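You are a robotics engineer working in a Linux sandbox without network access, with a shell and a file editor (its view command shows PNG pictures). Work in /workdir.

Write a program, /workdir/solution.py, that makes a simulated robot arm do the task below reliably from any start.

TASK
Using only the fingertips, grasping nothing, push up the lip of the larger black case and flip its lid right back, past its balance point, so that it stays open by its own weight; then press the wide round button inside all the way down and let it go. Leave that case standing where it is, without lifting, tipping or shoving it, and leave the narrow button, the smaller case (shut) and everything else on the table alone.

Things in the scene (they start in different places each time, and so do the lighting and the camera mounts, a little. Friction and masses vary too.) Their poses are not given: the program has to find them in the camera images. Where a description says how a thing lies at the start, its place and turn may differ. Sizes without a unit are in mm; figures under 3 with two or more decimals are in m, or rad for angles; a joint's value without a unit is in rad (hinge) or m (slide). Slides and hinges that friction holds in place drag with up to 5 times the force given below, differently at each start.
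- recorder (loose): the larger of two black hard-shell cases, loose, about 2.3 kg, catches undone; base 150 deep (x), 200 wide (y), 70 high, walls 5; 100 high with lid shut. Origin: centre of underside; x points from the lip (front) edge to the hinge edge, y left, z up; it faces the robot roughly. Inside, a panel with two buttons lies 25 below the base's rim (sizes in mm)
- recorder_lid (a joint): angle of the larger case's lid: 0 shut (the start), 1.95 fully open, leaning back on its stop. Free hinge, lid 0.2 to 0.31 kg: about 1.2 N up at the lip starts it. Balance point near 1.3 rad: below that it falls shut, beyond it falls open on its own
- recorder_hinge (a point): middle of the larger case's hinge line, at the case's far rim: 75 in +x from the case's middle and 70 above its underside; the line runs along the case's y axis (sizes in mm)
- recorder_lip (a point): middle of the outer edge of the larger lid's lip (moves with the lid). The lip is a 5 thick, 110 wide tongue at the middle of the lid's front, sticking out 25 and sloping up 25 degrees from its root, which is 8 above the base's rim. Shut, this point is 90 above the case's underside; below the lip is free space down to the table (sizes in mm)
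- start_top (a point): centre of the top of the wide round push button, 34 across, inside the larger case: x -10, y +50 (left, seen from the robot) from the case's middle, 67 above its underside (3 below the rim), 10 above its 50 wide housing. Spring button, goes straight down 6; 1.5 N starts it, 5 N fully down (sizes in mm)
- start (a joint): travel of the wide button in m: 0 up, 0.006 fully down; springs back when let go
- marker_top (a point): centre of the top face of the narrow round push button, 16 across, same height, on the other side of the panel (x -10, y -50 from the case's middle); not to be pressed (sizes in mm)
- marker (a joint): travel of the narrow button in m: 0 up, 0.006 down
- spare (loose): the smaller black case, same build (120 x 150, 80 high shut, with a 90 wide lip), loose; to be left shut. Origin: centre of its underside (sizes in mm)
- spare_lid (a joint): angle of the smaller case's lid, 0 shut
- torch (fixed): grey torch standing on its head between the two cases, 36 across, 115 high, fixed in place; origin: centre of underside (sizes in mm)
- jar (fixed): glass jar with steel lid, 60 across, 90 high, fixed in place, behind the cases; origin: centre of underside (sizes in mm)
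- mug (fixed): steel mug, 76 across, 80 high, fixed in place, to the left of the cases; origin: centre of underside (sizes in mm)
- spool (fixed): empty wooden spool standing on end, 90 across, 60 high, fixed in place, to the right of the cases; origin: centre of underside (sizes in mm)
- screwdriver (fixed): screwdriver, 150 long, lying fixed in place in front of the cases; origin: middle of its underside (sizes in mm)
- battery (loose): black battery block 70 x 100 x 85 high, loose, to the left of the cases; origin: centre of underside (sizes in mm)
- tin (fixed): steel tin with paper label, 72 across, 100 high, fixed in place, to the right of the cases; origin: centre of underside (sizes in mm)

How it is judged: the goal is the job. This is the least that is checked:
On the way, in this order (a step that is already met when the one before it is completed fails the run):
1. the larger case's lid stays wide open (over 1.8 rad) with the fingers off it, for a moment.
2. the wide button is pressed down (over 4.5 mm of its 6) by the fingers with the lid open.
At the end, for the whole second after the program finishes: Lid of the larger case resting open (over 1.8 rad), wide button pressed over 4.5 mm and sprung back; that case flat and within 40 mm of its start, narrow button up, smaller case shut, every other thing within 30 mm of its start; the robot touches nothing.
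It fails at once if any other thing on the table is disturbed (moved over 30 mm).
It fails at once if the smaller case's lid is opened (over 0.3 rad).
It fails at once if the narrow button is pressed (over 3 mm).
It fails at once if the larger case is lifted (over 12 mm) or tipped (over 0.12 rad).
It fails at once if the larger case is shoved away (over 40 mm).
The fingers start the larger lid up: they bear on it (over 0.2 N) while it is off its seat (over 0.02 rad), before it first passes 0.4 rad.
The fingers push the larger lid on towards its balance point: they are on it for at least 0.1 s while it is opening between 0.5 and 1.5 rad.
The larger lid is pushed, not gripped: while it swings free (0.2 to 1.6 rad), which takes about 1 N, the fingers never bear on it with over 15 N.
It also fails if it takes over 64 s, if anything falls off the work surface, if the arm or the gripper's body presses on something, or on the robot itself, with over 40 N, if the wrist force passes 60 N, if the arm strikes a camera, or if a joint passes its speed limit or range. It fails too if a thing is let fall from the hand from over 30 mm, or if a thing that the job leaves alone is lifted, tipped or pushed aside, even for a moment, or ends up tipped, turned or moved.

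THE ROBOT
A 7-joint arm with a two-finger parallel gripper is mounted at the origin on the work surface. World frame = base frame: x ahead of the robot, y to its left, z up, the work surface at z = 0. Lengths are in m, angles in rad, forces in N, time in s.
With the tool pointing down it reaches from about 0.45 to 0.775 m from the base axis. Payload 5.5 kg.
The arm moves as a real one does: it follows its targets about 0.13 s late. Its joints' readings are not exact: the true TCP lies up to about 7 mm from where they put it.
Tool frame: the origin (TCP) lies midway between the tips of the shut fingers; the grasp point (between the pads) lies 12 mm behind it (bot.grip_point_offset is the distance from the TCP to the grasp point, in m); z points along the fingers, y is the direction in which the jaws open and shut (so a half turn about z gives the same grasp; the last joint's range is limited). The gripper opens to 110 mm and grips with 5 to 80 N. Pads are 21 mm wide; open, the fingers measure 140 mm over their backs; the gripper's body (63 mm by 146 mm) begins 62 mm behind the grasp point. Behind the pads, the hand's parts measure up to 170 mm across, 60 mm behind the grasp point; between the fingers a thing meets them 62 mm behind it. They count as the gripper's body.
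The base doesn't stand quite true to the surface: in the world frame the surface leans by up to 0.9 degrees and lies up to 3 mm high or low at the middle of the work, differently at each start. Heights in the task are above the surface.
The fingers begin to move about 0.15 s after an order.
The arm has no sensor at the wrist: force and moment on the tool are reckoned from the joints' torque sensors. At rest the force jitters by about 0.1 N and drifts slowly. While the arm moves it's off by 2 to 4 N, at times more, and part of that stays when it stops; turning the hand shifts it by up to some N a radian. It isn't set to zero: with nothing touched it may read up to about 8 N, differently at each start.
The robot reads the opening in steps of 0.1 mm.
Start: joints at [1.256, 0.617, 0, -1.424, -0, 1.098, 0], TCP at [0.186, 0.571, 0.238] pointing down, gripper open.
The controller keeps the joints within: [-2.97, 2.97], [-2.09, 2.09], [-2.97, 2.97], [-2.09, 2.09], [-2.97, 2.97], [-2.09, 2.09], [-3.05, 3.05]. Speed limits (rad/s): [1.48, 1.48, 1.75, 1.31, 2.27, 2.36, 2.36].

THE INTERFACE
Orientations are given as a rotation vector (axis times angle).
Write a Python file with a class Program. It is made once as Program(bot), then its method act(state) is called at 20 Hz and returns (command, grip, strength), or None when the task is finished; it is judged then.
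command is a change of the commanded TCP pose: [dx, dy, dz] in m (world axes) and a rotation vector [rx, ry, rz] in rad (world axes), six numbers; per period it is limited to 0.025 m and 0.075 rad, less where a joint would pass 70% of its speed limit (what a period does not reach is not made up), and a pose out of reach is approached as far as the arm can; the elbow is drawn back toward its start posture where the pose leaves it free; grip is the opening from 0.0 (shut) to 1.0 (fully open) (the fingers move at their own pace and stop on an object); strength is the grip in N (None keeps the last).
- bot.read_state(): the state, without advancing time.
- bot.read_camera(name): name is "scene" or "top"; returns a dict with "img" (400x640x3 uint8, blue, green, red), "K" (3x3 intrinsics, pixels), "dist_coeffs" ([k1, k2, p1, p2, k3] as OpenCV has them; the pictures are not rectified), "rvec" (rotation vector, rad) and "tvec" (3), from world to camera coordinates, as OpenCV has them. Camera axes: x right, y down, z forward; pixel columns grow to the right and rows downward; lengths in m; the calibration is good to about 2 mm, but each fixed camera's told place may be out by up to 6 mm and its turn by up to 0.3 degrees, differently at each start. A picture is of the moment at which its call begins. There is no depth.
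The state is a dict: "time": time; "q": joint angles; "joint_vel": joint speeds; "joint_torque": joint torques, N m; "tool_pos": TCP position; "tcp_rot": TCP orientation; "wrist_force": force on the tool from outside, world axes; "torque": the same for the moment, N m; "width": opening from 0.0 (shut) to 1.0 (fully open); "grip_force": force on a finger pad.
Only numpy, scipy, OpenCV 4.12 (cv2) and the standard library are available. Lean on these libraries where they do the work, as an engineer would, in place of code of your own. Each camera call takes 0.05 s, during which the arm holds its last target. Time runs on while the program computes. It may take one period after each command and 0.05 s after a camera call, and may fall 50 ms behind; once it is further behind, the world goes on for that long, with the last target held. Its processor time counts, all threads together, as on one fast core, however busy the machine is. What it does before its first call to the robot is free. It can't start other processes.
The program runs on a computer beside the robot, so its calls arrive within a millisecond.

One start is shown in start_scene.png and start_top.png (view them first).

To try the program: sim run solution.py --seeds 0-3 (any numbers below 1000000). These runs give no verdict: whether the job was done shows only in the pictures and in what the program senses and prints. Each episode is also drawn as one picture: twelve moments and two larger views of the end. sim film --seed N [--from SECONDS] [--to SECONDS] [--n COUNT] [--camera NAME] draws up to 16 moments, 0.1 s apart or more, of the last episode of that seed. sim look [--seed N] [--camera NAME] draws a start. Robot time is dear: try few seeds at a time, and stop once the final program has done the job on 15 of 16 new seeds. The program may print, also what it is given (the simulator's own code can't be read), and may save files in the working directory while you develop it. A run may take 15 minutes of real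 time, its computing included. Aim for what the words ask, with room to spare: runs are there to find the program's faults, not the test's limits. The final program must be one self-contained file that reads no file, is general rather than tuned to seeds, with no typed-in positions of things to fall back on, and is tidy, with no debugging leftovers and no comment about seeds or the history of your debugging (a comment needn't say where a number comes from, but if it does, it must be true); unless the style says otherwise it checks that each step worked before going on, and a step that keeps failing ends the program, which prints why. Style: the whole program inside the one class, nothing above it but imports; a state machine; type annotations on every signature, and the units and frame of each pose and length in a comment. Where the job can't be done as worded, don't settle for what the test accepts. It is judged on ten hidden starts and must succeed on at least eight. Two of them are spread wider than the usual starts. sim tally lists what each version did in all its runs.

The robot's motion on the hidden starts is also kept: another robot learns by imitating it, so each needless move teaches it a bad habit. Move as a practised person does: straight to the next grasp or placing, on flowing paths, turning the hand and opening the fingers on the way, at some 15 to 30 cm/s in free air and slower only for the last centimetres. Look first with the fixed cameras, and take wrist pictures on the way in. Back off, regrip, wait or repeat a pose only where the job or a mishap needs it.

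View /workdir/start_scene.png

View /workdir/start_top.png

```bash
cd /workdir; ls -la; sim --help; sim run --help; sim look --help; sim film --help; nproc; python3 -c "import matplotlib; print('mpl')"
```

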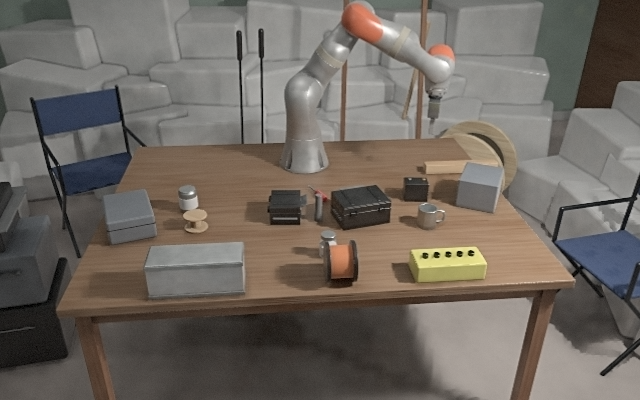

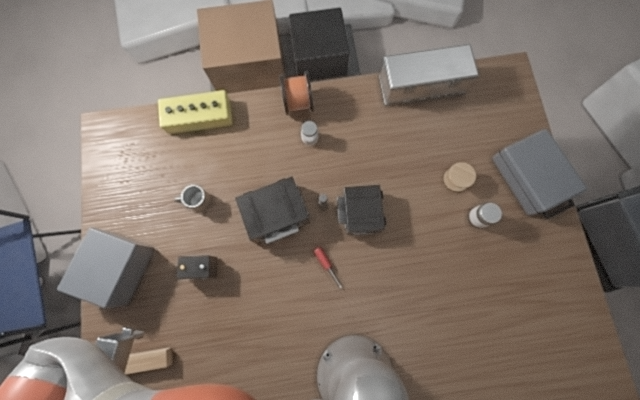

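```text
total 688
drwxr-xr-x  3 agent agent   4096 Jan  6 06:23 .
drwxr-xr-x 23 root  root    4096 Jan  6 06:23 ..
drwxr-xr-x  2 agent agent   4096 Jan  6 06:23 pics
-rw-r--r--  1 agent agent 337415 Jan  1  1970 start_scene.png
-rw-r--r--  1 agent agent 350744 Jan  1  1970 start_top.png
usage: sim [-h] {run,look,film,tally} ...

positional arguments:
  {run,look,film,tally}

options:
  -h, --help            show this help message and exit
usage: sim run [-h] [--seeds SEEDS] [--film] program

positional arguments:
  program

options:
  -h, --help     show this help message and exit
  --seeds SEEDS
  --film
usage: sim look [-h] [--seed SEED] [--camera CAMERA]

options:
  -h, --help       show this help message and exit
  --seed SEED
  --camera CAMERA
usage: sim film [-h] [--seed SEED] [--from START] [--to STOP] [--n N]
                [--camera CAMERA]

options:
  -h, --help       show this help message and exit
  --seed SEED
  --from START
  --to STOP
  --n N
  --camera CAMERA
4
Traceback (most recent call last):
  File "<string>", line 1, in <module>
    import matplotlib; print('mpl')
    ^^^^^^^^^^^^^^^^^
ModuleNotFoundError: No module named 'matplotlib'
```

```bash
cd /workdir; mkdir -p data; cat > cap.py <<'E'
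import numpy as np, pickle, os, time
class Program:
    def __init__(s,bot):
        s.bot=bot
    def act(s,state):
        d={n:s.bot.read_camera(n) for n in('scene','top')}
        d['top2']=s.bot.read_camera('top')
        d['state']=state
        import hashlib
        h=hashlib.md5(d['top']['img'].tobytes()).hexdigest()[:6]
        pickle.dump(d,open(f'/workdir/data/{h}.pkl','wb'))
        print('ID',h)
        for n in('scene','top'): print({k:np.round(v,4).tolist() for k,v in d[n].items() if k!='img'})
        print(state, s.bot.grip_point_offset, [a for a in dir(s.bot) if a[0]!='_'])
        return None
E
time sim run cap.py --seeds 0-3; ls data pics; sim tally
```

```text
seed 0: ran (1.45 s)
  peaks (forces smoothed over 0.04 s; joint_speed as a share of its limit): {'wrist_N': 0.02, 'joint_speed': 0.0}
  printed:
    ID 0bedcd
    {'K': [[549.2161, 0.0, 322.85], [0.0, 549.2161, 197.4018], [0.0, 0.0, 1.0]], 'dist_coeffs': [0.021, 0.0, 0.0, 0.0, 0.0], 'rvec': [1.627, 1.4781, -0.8555], 'tvec': [-0.1025, -0.1864, 2.6913]}
    {'K': [[353.9348, 0.0, 322.5081], [0.0, 353.9348, 198.3755], [0.0, 0.0, 1.0]], 'dist_coeffs': [0.0246, 0.0, 0.0, 0.0, 0.0], 'rvec': [2.0726, -2.1262, 0.2278], 'tvec': [0.039, 0.5584, 1.1005]}
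    {'time': 0.0, 'q': array([ 1.25599429e+00,  6.17296935e-01,  1.10894973e-05, -1.42439749e+00,
           -1.40675456e-08,  1.09828652e+00,  1.08571629e-05]), 'joint_vel': array([-0.00243008, -0.00063979, -0.00226635,  0.00035434,  0.00136017,
            0.00417363,  0.00037331]), 'joint_torque': array([ 4.67271601e-01, -6.12108616e+01,  3.01397882e-02,  2.42730100e+01,
           -3.34111769e-01,  5.11091241e-01,  1.01869026e-01]), 'tool_pos': array([0.18578073, 0.57054629, 0.23751299]), 'tcp_rot': array([-1.84499835e+00,  2.54114425e+00,  1.49496493e-03]), 'wrist_force': array([ 1.65840724,  1.01312955, -1.55828981]), 'torque': array([ 0.21480171, -0.22242998,  0.08394919]), 'grip_force': 0.0, 'width': 1.0001266968325793} 0.0125 ['MotionError', 'grip_point_offset', 'read_camera', 'read_state']
seed 1: ran (1.45 s)
  peaks (forces smoothed over 0.04 s; joint_speed as a share of its limit): {'wrist_N': 0.03, 'joint_speed': 0.0}
  printed:
    ID 3c577e
    {'K': [[549.2161, 0.0, 322.85], [0.0, 549.2161, 197.4018], [0.0, 0.0, 1.0]], 'dist_coeffs': [0.021, 0.0, 0.0, 0.0, 0.0], 'rvec': [1.6237, 1.4502, -0.8692], 'tvec': [-0.114, -0.1898, 2.6801]}
    {'K': [[353.9348, 0.0, 322.5081], [0.0, 353.9348, 198.3755], [0.0, 0.0, 1.0]], 'dist_coeffs': [0.0246, 0.0, 0.0, 0.0, 0.0], 'rvec': [2.0612, -2.145, 0.2273], 'tvec': [0.0626, 0.5544, 1.1246]}
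    {'time': 0.0, 'q': array([ 1.25600115e+00,  6.17303371e-01,  1.41430666e-06, -1.42440435e+00,
            1.83594241e-06,  1.09830497e+00, -2.90903936e-06]), 'joint_vel': array([-2.14577140e-03, -7.60104235e-05,  2.34932434e-03,  2.11162894e-03,
            1.65918380e-03,  2.04664686e-03,  9.42157986e-04]), 'joint_torque': array([ -0.6040476 , -60.26176357,  -0.70995521,  25.63249178,
            -0.56142113,  -0.33319553,   0.10379675]), 'tool_pos': array([0.18577868, 0.57053727, 0.23750667]), 'tcp_rot': array([-1.84502720e+00,  2.54115219e+00,  1.46064938e-03]), 'wrist_force': array([-0.44984097, -2.51611292, -0.44365385]), 'torque': array([-0.02969072, -0.01679822,  0.09142626]), 'grip_force': 0.0, 'width': 1.0001266968325793} 0.0125 ['MotionError', 'grip_point_offset', 'read_camera', 'read_state']
seed 2: ran (1.45 s)
  peaks (forces smoothed over 0.04 s; joint_speed as a share of its limit): {'wrist_N': 0.05, 'joint_speed': 0.0}
  printed:
    ID bdb6ad
    {'K': [[549.2161, 0.0, 322.85], [0.0, 549.2161, 197.4018], [0.0, 0.0, 1.0]], 'dist_coeffs': [0.021, 0.0, 0.0, 0.0, 0.0], 'rvec': [1.6459, 1.4696, -0.8756], 'tvec': [-0.0877, -0.2069, 2.6995]}
    {'K': [[353.9348, 0.0, 322.5081], [0.0, 353.9348, 198.3755], [0.0, 0.0, 1.0]], 'dist_coeffs': [0.0246, 0.0, 0.0, 0.0, 0.0], 'rvec': [1.995, -2.2014, 0.2467], 'tvec': [0.0816, 0.5564, 1.1219]}
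    {'time': 0.0, 'q': array([ 1.25601063e+00,  6.17303501e-01,  5.80156694e-06, -1.42439804e+00,
           -5.62176761e-06,  1.09831060e+00,  1.58259110e-06]), 'joint_vel': array([ 0.00159295,  0.00091366,  0.00153857, -0.00170638,  0.00123948,
            0.00058485,  0.00042614]), 'joint_torque': array([-2.00223899e-01, -6.16734082e+01, -5.41998121e-01,  2.49706863e+01,
           -5.37516389e-01,  6.81266360e-02, -1.98133816e-02]), 'tool_pos': array([0.18577313, 0.57054047, 0.23750884]), 'tcp_rot': array([-1.84504072e+00,  2.54113885e+00,  1.45596551e-03]), 'wrist_force': array([-0.1434341 ,  0.31579941, -1.74984982]), 'torque': array([-0.06692028, -0.12418884, -0.01973108]), 'grip_force': 0.0, 'width': 1.0001266968325793} 0.0125 ['MotionError', 'grip_point_offset', 'read_camera', 'read_state']
seed 3: ran (1.45 s)
  peaks (forces smoothed over 0.04 s; joint_speed as a share of its limit): {'wrist_N': 0.03, 'joint_speed': 0.0}
  printed:
    ID f32432
    {'K': [[549.2161, 0.0, 322.85], [0.0, 549.2161, 197.4018], [0.0, 0.0, 1.0]], 'dist_coeffs': [0.021, 0.0, 0.0, 0.0, 0.0], 'rvec': [1.6494, 1.4843, -0.8596], 'tvec': [-0.0816, -0.2202, 2.6959]}
    {'K': [[353.9348, 0.0, 322.5081], [0.0, 353.9348, 198.3755], [0.0, 0.0, 1.0]], 'dist_coeffs': [0.0246, 0.0, 0.0, 0.0, 0.0], 'rvec': [2.1272, -2.0808, 0.2112], 'tvec': [0.0396, 0.5396, 1.1272]}
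    {'time': 0.0, 'q': array([ 1.25600374e+00,  6.17302346e-01, -1.18714684e-06, -1.42439887e+00,
            1.13952249e-05,  1.09830131e+00,  3.87202449e-06]), 'joint_vel': array([ 3.51183996e-04,  1.23713223e-03, -5.57003216e-04, -1.21128074e-03,
           -1.36349733e-04, -6.60401066e-04,  5.17078901e-05]), 'joint_torque': array([ 1.09528372e+00, -5.93087756e+01,  1.54237152e-01,  2.32841834e+01,
           -5.02690236e-01,  2.18881230e-01,  3.04839418e-02]), 'tool_pos': array([0.18577743, 0.57054158, 0.23750924]), 'tcp_rot': array([-1.84501126e+00,  2.54115869e+00,  1.47893890e-03]), 'wrist_force': array([0.94952923, 1.02276027, 2.09380885]), 'torque': array([-0.01235683, -0.01923083,  0.00847389]), 'grip_force': 0.0, 'width': 1.0001266968325793} 0.0125 ['MotionError', 'grip_point_offset', 'read_camera', 'read_state']
4 run
data:
0bedcd.pkl
3c577e.pkl
bdb6ad.pkl
f32432.pkl

pics:
version 1, cap.py: 4 runs, on seeds 0-3; peak wrist force 0 N, highest fall 0 mm, largest shift of a thing to be left alone 0 mm
The program as it stands hasn't run.

real	0m4.150s
user	0m0.028s
sys	0m0.004s
```

```bash
cd /workdir; sim look --seed 4; sim look --seed 4 --camera top; ls pics; mv data/0bedcd.pkl data/s0.pkl; mv data/3c577e.pkl data/s1.pkl; mv data/bdb6ad.pkl data/s2.pkl; mv data/f32432.pkl data/s3.pkl
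cat > crop.py <<'E'
import pickle,cv2,numpy as np,sys
rows=[]
for s in sys.argv[1:]:
    d=pickle.load(open(f'data/s{s}.pkl','rb'));r=[]
    for n,(w,h,k) in(('top',(200,120,4)),('scene',(200,120,4))):
        c=d[n];p=cv2.projectPoints(np.array([[.6,.05,.05]]),np.array(c['rvec']),np.array(c['tvec']),np.array(c['K']),np.array(c['dist_coeffs']))[0].ravel().astype(int)
        im=c['img'][p[1]-h//2:p[1]+h//2,p[0]-w//2:p[0]+w//2]
        im=(255*(im/255.)**.6).astype(np.uint8)
        r.append(cv2.resize(im,None,fx=k,fy=k,interpolation=cv2.INTER_CUBIC))
    rows.append(np.hstack(r))
cv2.imwrite('v.png',np.vstack(rows))
E
python3 crop.py 0 1 2 3
```

View /workdir/v.png

```text
picture: /workdir/pics/look_1.png
picture: /workdir/pics/look_2.png
look_1.png
look_2.png
```

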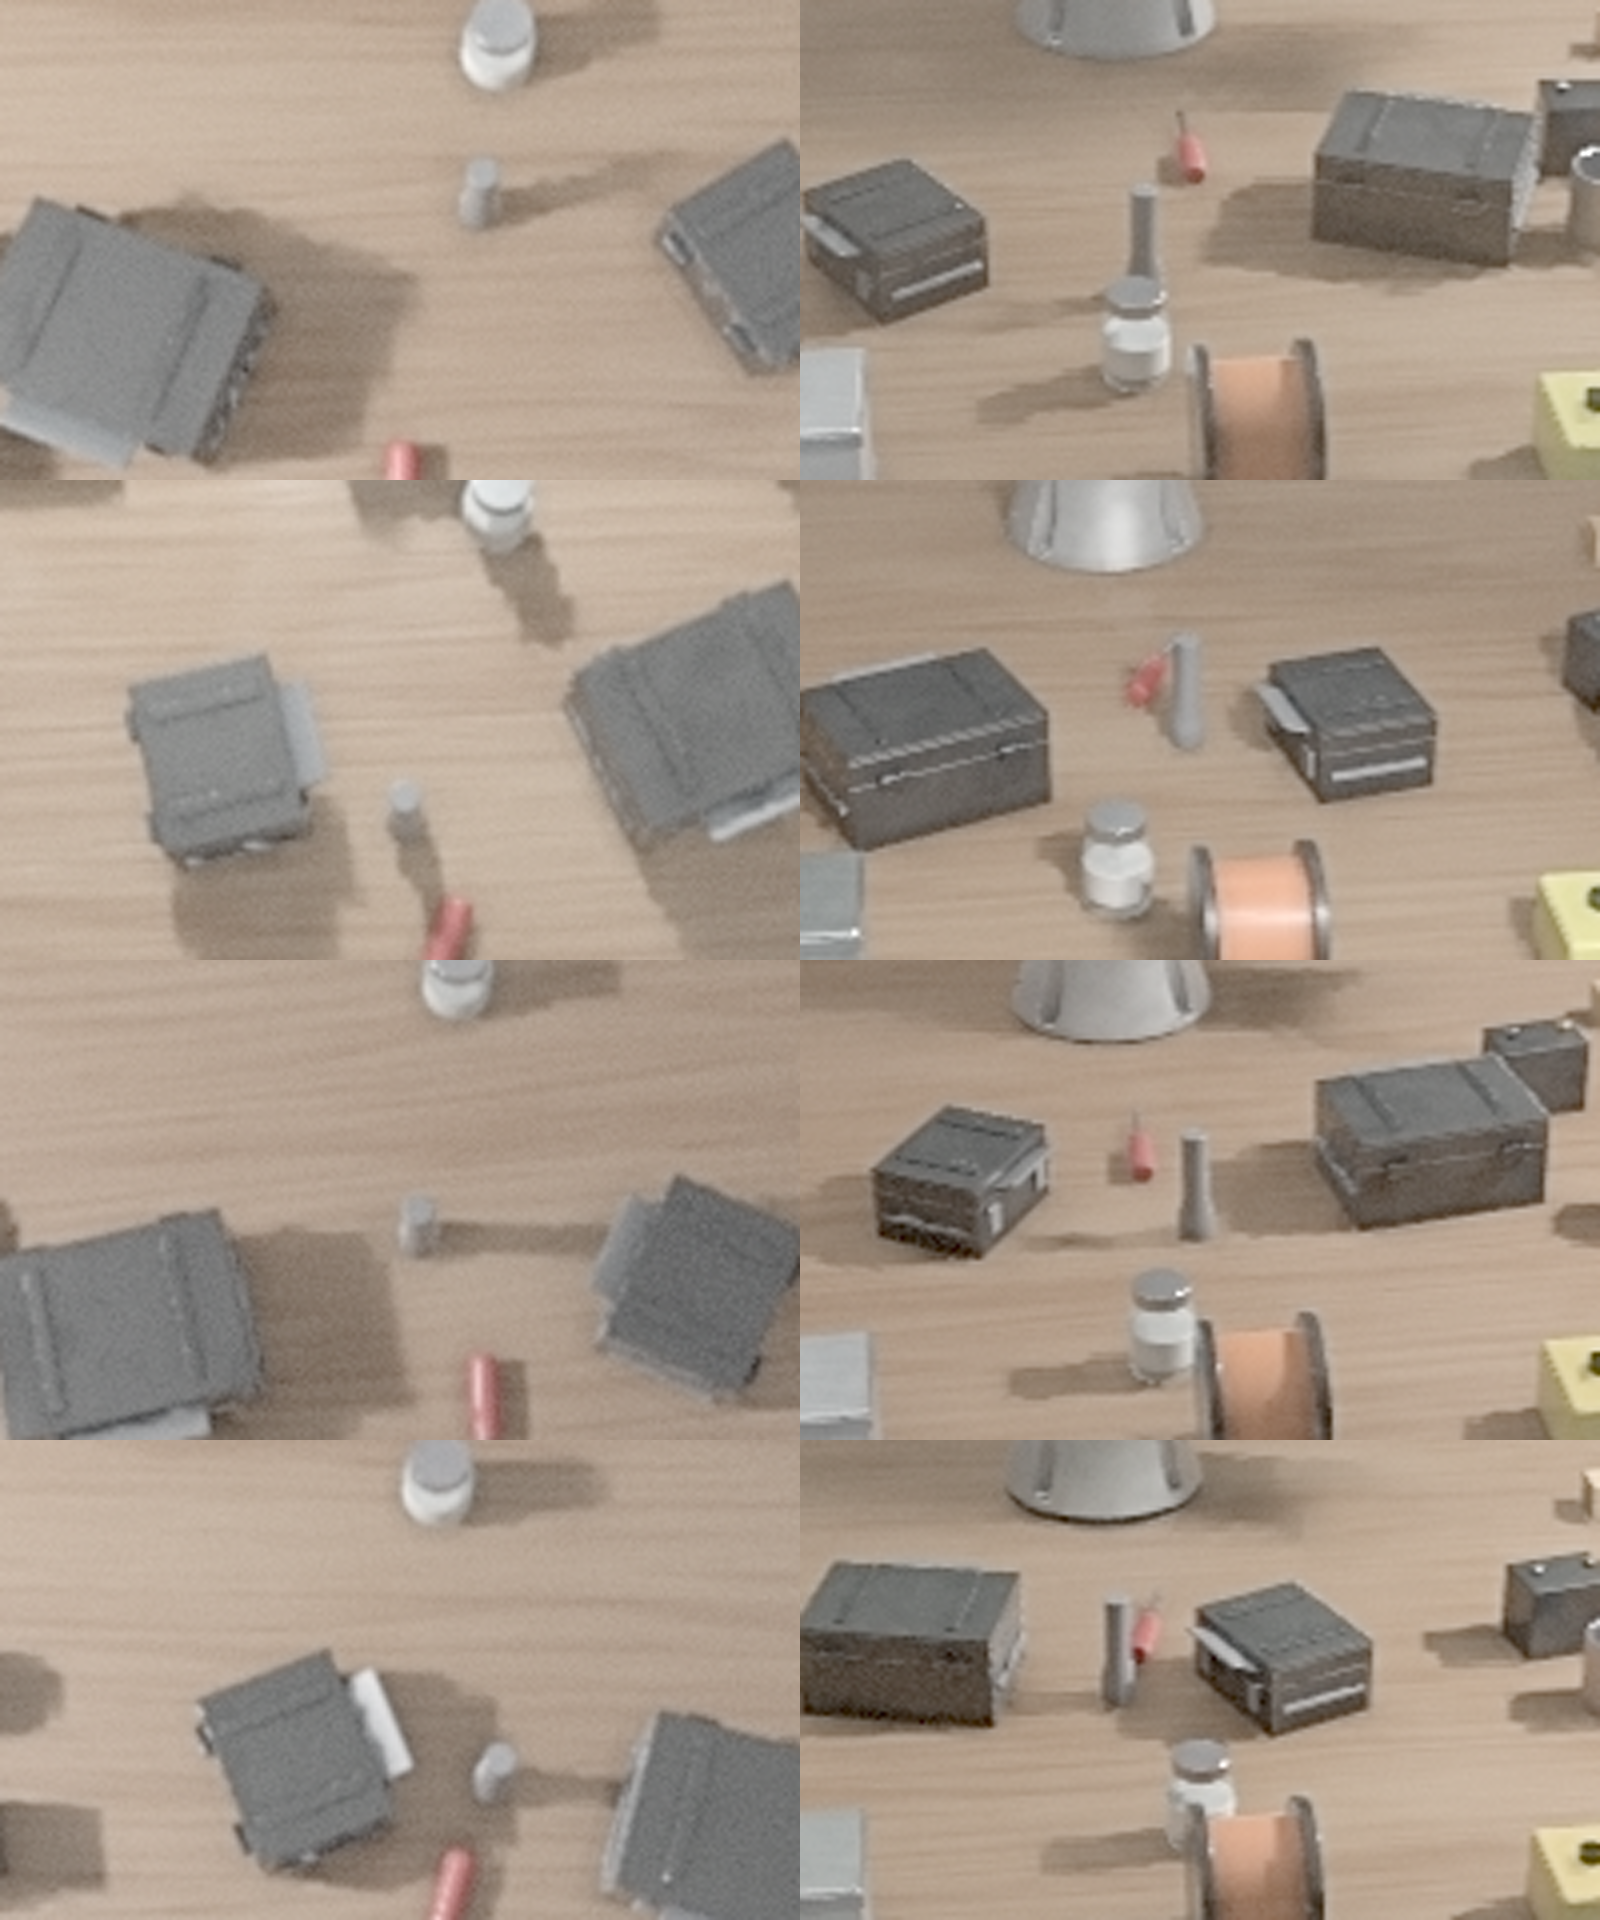

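```bash
cd /workdir; sim run cap.py --seeds 4-15 | awk '/^seed/{s=$2} /ID/{sub(":","",s); system("mv data/"$2".pkl data/s"s".pkl")}'; ls data
python3 - <<'E'
import pickle,cv2,numpy as np
ims=[]
for s in range(16):
    d=pickle.load(open(f'data/s{s}.pkl','rb'))
    ims.append(d['top']['img'][90:340,110:530])
cv2.imwrite('v.png',np.vstack([np.hstack(ims[i:i+4]) for i in range(0,16,4)]))
for n in('top','scene'):
    c=d[n];R=cv2.Rodrigues(np.array(c['rvec']))[0];print(-R.T@c['tvec'],R[2])
print(np.std(d['top']['img'].astype(float)-d['top2']['img']))
E
```

View /workdir/v.png

```text
s0.pkl
s1.pkl
s10.pkl
s11.pkl
s12.pkl
s13.pkl
s14.pkl
s15.pkl
s2.pkl
s3.pkl
s4.pkl
s5.pkl
s6.pkl
s7.pkl
s8.pkl
s9.pkl
[0.28714315 0.0295278  1.21788239] [ 0.21552949  0.0181666  -0.97632833]
[ 2.43939235 -0.19699351  1.11237855] [-0.87017591  0.11533443 -0.47905309]
3.2060362298263825
```

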